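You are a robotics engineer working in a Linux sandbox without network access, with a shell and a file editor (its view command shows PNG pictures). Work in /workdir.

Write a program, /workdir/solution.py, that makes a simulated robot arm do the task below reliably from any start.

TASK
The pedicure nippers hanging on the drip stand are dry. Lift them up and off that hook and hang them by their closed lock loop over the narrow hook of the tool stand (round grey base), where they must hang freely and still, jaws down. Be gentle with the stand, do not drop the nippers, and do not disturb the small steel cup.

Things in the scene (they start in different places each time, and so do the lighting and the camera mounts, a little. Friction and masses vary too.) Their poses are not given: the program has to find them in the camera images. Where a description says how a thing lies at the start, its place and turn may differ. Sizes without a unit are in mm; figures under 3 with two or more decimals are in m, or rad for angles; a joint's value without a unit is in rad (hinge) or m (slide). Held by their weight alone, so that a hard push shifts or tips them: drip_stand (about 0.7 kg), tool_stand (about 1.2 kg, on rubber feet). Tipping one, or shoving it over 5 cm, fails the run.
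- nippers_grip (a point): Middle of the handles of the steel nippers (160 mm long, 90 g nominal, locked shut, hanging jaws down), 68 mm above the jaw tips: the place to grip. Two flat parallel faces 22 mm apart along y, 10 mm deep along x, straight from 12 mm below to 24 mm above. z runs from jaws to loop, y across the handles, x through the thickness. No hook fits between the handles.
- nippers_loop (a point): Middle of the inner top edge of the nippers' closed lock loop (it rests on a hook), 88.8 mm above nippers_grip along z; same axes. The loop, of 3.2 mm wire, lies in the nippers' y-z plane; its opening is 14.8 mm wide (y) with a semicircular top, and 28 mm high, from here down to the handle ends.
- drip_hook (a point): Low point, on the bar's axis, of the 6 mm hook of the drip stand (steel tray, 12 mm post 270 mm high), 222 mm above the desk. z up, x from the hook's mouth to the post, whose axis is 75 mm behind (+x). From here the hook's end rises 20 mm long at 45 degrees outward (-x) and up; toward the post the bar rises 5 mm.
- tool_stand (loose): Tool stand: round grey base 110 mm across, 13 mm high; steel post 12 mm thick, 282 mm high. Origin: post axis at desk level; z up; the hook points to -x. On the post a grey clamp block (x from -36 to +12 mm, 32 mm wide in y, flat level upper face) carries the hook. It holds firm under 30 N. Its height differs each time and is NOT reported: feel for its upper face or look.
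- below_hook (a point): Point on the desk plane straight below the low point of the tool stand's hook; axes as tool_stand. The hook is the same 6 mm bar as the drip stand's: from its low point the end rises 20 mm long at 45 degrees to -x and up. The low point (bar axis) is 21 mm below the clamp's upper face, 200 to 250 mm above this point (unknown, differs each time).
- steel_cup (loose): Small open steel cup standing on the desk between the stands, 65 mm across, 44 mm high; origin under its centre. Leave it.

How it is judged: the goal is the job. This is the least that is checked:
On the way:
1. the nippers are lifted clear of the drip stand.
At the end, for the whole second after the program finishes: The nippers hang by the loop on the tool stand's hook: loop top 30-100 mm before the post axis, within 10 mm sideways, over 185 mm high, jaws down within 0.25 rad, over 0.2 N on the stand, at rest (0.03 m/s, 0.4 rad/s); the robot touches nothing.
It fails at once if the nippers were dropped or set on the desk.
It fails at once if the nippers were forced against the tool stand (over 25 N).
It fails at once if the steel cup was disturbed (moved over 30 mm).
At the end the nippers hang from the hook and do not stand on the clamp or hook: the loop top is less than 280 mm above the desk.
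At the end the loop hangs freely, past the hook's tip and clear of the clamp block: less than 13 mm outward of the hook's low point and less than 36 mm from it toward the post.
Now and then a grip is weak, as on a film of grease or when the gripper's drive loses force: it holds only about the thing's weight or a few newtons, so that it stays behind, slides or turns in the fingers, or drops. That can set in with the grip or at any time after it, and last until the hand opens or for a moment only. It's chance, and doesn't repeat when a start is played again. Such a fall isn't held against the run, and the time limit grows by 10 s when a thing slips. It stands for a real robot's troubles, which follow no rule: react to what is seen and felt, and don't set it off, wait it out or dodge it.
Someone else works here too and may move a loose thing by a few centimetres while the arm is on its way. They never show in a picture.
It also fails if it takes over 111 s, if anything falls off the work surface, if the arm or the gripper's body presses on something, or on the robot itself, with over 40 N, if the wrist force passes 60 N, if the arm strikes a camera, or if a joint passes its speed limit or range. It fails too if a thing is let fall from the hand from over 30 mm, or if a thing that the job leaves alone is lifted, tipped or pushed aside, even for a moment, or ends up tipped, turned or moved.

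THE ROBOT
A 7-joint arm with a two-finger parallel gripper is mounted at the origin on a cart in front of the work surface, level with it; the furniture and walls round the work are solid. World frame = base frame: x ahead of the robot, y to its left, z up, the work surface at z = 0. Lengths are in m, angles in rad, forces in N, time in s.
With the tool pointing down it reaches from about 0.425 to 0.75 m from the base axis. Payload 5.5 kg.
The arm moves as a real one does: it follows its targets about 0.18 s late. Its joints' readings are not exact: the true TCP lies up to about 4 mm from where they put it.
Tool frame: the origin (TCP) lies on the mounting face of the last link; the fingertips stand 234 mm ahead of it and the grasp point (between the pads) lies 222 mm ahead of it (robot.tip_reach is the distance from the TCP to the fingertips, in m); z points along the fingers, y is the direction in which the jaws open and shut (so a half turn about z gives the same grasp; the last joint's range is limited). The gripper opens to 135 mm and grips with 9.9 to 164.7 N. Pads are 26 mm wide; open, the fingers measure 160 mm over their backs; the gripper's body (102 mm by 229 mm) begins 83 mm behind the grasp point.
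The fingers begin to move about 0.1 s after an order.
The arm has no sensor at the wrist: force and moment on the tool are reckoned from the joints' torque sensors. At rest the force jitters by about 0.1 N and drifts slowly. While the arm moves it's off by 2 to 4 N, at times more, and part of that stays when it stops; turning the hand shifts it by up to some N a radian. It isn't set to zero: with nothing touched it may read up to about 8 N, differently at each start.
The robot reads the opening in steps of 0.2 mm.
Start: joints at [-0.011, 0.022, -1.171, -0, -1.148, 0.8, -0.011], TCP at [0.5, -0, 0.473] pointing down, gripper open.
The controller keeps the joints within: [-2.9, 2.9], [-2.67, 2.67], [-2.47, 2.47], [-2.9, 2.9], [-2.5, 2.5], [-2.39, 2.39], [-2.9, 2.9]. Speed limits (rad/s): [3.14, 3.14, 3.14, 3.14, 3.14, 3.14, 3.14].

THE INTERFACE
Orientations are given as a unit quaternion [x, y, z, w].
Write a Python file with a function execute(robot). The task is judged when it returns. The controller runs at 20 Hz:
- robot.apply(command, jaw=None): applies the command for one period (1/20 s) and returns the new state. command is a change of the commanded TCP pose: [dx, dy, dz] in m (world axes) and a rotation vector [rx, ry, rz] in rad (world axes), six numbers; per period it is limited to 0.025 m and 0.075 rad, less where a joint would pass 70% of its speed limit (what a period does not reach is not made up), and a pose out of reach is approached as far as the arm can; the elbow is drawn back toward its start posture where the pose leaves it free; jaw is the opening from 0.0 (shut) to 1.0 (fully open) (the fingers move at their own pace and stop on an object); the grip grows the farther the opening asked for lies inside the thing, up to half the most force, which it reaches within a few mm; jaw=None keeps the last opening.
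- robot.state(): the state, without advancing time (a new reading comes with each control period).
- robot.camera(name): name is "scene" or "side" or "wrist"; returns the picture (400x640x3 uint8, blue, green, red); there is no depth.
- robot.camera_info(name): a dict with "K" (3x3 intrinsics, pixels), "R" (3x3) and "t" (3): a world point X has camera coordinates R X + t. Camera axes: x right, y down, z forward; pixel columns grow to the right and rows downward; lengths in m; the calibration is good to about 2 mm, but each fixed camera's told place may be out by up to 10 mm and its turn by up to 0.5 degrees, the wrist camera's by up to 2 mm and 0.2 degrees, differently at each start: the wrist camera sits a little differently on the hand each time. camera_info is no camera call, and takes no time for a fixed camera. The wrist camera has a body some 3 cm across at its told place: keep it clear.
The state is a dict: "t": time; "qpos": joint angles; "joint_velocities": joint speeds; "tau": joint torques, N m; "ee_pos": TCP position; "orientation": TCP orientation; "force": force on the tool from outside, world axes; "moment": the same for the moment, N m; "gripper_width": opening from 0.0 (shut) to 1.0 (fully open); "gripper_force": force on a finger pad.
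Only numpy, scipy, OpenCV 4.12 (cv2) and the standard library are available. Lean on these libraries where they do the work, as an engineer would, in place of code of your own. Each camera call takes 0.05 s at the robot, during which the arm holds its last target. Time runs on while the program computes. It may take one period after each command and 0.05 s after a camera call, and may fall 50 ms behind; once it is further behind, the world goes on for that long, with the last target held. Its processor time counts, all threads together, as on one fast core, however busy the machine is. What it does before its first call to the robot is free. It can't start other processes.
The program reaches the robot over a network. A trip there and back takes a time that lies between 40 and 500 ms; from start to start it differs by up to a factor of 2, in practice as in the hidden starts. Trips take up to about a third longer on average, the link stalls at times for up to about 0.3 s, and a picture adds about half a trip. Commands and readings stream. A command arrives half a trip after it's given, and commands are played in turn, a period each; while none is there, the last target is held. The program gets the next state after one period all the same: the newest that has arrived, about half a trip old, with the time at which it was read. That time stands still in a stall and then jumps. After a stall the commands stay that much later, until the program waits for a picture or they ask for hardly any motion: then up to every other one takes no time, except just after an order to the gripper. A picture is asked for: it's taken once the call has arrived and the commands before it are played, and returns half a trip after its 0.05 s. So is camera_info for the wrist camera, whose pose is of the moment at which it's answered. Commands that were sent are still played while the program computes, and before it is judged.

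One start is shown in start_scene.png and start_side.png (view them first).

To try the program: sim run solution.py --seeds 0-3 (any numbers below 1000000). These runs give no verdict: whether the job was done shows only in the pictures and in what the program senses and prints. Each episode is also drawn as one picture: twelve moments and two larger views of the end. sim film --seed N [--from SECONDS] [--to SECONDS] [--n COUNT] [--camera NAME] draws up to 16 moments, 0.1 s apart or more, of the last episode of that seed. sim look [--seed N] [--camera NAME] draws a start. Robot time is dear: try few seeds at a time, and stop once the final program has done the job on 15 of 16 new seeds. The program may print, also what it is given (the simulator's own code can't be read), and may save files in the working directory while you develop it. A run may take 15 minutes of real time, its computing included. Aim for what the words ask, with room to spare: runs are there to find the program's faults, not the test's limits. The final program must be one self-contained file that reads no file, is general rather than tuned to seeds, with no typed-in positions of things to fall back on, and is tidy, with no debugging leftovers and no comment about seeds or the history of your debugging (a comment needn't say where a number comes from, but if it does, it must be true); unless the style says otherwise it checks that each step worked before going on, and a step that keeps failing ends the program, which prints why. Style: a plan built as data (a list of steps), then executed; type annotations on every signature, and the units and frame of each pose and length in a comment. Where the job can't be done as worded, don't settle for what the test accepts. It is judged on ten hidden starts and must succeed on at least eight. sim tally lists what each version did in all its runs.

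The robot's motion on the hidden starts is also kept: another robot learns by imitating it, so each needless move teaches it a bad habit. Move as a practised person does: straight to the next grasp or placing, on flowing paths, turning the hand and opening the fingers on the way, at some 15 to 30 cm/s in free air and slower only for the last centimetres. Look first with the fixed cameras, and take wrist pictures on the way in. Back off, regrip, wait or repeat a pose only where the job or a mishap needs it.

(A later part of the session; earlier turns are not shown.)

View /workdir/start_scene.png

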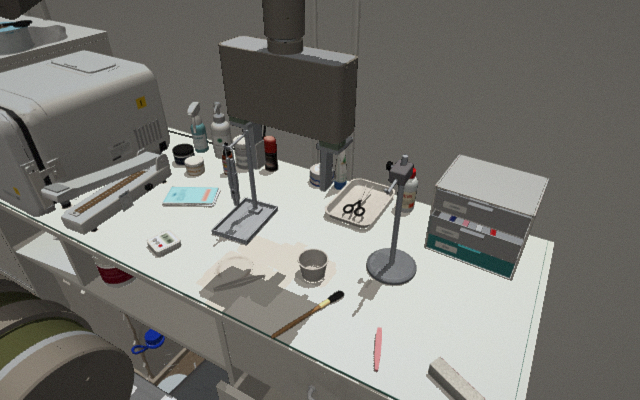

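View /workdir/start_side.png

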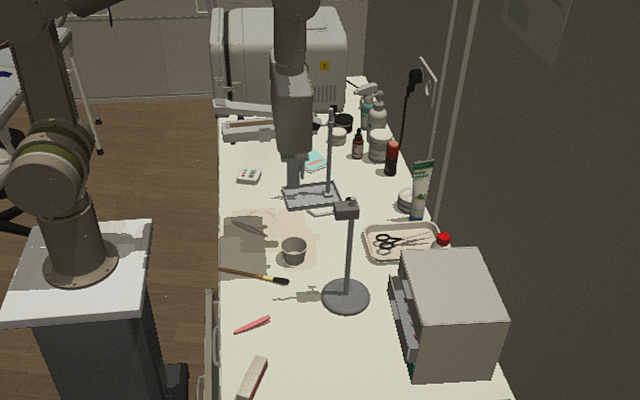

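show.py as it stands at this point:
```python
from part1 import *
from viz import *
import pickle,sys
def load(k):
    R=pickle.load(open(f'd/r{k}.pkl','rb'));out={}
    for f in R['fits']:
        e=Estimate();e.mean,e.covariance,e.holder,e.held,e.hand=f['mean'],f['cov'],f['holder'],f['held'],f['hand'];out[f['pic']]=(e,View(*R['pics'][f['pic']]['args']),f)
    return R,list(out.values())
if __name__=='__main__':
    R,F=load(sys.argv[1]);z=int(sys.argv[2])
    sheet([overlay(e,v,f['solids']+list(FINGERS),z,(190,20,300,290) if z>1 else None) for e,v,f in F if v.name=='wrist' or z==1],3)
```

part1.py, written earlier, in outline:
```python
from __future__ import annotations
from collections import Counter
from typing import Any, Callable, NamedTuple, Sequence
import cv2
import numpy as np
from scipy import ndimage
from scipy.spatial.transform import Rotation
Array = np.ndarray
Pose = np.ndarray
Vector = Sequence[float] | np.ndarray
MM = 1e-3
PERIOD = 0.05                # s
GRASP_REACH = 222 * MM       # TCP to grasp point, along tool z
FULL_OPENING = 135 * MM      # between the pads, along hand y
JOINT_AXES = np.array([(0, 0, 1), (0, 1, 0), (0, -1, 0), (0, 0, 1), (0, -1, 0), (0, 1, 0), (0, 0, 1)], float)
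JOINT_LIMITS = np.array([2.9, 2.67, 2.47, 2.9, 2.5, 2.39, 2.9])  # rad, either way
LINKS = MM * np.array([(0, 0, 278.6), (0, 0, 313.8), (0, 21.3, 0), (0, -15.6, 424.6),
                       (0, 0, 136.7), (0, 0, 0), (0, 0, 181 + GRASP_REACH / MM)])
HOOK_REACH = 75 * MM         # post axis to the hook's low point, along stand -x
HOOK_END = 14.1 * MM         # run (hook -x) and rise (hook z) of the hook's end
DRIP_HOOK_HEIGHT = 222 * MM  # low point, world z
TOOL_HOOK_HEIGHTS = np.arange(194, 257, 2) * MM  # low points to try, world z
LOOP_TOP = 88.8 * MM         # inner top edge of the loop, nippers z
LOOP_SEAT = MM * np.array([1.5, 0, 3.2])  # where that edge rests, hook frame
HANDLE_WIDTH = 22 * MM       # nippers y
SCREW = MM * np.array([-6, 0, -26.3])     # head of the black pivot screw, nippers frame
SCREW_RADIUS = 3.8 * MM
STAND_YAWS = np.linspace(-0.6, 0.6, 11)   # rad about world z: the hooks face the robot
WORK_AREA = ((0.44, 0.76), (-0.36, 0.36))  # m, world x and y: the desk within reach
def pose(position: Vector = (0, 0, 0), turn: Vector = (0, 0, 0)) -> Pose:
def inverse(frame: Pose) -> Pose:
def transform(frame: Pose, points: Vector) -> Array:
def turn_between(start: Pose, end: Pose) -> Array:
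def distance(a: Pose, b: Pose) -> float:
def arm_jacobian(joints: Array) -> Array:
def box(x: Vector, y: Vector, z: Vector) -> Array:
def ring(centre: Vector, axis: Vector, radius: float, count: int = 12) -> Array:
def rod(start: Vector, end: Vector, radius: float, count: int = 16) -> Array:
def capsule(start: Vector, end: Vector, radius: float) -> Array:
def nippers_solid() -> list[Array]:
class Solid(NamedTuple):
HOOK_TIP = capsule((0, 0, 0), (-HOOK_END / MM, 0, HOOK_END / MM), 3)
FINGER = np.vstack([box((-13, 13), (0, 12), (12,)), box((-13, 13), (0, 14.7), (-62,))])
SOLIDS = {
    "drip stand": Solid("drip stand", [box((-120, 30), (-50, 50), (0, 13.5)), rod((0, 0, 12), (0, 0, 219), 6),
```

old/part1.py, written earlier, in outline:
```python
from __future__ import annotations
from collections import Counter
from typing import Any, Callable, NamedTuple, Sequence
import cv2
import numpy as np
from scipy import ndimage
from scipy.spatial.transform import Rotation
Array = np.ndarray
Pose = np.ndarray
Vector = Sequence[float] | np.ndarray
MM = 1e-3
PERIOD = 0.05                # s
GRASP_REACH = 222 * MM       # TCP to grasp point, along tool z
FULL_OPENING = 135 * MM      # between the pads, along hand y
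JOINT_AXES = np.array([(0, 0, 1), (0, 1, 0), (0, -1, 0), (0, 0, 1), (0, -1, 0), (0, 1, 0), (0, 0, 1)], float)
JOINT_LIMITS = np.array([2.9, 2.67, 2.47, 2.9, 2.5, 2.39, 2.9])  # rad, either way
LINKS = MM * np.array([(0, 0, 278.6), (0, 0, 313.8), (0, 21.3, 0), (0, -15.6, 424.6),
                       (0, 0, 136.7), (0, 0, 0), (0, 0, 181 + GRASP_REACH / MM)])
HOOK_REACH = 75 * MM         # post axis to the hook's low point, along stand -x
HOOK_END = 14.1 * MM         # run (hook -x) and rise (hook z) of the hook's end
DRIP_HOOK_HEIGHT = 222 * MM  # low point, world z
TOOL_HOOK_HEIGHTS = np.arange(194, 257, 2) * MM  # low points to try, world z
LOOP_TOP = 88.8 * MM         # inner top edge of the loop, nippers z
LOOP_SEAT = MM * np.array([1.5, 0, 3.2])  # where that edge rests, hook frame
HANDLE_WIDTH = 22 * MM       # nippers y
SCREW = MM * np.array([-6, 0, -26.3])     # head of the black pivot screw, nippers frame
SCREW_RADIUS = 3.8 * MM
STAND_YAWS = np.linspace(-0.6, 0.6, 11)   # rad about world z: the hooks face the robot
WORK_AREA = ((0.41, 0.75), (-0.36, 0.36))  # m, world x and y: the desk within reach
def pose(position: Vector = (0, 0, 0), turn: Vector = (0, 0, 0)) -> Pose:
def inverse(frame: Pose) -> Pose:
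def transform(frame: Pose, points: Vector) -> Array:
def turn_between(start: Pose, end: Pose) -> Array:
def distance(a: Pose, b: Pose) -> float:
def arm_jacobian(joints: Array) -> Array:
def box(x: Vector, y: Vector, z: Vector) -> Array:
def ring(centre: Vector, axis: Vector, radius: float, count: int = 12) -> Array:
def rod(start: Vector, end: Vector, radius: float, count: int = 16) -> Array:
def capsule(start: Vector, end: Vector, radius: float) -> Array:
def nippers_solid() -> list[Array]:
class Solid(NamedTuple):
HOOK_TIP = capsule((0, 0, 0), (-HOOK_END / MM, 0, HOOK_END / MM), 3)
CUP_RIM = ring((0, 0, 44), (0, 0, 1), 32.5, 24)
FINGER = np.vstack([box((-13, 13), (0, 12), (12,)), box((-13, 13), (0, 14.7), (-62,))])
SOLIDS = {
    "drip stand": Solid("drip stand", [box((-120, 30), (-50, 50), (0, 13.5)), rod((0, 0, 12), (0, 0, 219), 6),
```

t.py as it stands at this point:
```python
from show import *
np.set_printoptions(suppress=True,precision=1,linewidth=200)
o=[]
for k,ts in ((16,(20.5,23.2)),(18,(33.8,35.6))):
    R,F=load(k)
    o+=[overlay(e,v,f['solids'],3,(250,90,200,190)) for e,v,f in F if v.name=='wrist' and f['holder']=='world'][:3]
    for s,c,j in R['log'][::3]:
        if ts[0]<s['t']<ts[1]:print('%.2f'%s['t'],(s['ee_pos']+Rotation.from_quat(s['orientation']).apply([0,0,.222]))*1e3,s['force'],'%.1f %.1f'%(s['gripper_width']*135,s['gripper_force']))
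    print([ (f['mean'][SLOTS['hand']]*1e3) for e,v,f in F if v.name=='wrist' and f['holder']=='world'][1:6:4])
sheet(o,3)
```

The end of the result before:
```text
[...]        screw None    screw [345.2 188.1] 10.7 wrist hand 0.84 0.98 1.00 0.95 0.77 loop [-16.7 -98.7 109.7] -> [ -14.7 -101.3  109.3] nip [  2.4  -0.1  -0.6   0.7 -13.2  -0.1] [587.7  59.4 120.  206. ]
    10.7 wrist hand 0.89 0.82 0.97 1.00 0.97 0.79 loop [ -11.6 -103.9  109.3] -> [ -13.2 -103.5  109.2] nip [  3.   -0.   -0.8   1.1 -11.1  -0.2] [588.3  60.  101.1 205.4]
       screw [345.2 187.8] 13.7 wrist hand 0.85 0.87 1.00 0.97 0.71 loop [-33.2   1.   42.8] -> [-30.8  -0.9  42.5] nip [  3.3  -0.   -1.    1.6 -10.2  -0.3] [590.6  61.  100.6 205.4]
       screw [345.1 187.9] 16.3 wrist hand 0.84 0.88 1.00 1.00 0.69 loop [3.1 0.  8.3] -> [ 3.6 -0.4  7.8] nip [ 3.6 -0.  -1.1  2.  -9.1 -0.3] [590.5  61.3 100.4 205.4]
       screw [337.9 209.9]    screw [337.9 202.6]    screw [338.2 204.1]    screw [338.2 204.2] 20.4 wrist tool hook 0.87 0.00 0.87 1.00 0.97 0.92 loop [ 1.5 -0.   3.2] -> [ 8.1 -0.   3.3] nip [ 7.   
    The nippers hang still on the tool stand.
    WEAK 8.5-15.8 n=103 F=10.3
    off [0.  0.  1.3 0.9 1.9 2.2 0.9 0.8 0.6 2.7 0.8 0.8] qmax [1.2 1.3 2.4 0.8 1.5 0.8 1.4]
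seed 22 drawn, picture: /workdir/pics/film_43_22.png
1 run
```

```bash
cd /workdir; cat > t.py <<'E'
from show import *
import part1
L=[];mm=cv2.minMaxLoc
def spy(m): r=mm(m);L.append(r[1]);return r
cv2.minMaxLoc=spy
for k in [*range(19),20,21,22]:
    o=[]
    for e,v,f in load(k)[1]:
        if v.name=='wrist' and f['holder']!='world':
            find_screw(e,v,(8,8) if f['holder']!='tool hook' and k not in(18,20) else (25,25));o.append('%s:%.2f'%(f['holder'][0],L[-1]))
    print(k,*o)
E
python3 t.py; python3 show.py 22 2
```

View /workdir/v.png

```text
0 d:0.91 h:0.97 h:0.98 h:0.98 h:0.98 t:0.94
1 d:0.98 h:0.98 h:0.99 h:0.98 h:0.98 t:0.98
2 d:0.93 h:0.99 d:0.93 h:0.99 h:0.99 h:0.99 h:0.99
3 d:0.91 h:0.97 h:0.97 h:0.97 h:0.97 t:0.93
4 d:0.96 h:0.98 h:0.99 h:0.98 h:0.98 t:0.97
5 d:0.83 h:0.95 d:0.84 h:0.95 h:0.96 h:0.94 h:0.95 t:0.84
6 d:0.98 h:0.99 d:0.98 h:0.99 h:0.99 h:0.99
7 d:0.91 h:0.97 h:0.96 h:0.96 h:0.96 t:0.93
8 d:0.92 h:0.98 h:0.98 h:0.98 h:0.98 h:0.98 h:0.98 h:0.98 t:0.93
9 d:0.97 h:0.98 h:0.98 h:0.98 h:0.98 h:0.98 h:0.98 h:0.98 t:0.97
10 d:0.94 h:0.97 h:0.96 h:0.96 h:0.96 t:0.94
11 d:0.98 h:0.99 h:0.99 h:0.99 h:0.99 t:0.98
12 d:0.91 h:0.98 h:0.97 h:0.97 h:0.97 t:0.92
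13 d:0.93 h:0.97 h:0.97 h:0.97 h:0.96 h:0.96 h:0.96 t:0.95
14 d:0.94 h:0.92 h:0.92 h:0.91 h:0.91 t:0.92
15 d:0.92 h:0.98 h:0.98 h:0.98 h:0.99 t:0.95
16 d:0.96 h:0.98
17 d:0.98 h:0.99
18 d:0.90 h:0.95 d:0.24 d:0.44 d:0.41 d:0.40
20 d:0.90 h:0.89 d:0.73 d:0.75 d:0.75 d:0.73 d:0.74 d:0.74 d:0.73
21 d:0.96 h:0.99 h:0.99
22 d:0.89 h:0.98 h:0.96 h:0.97 h:0.98 t:0.91
```

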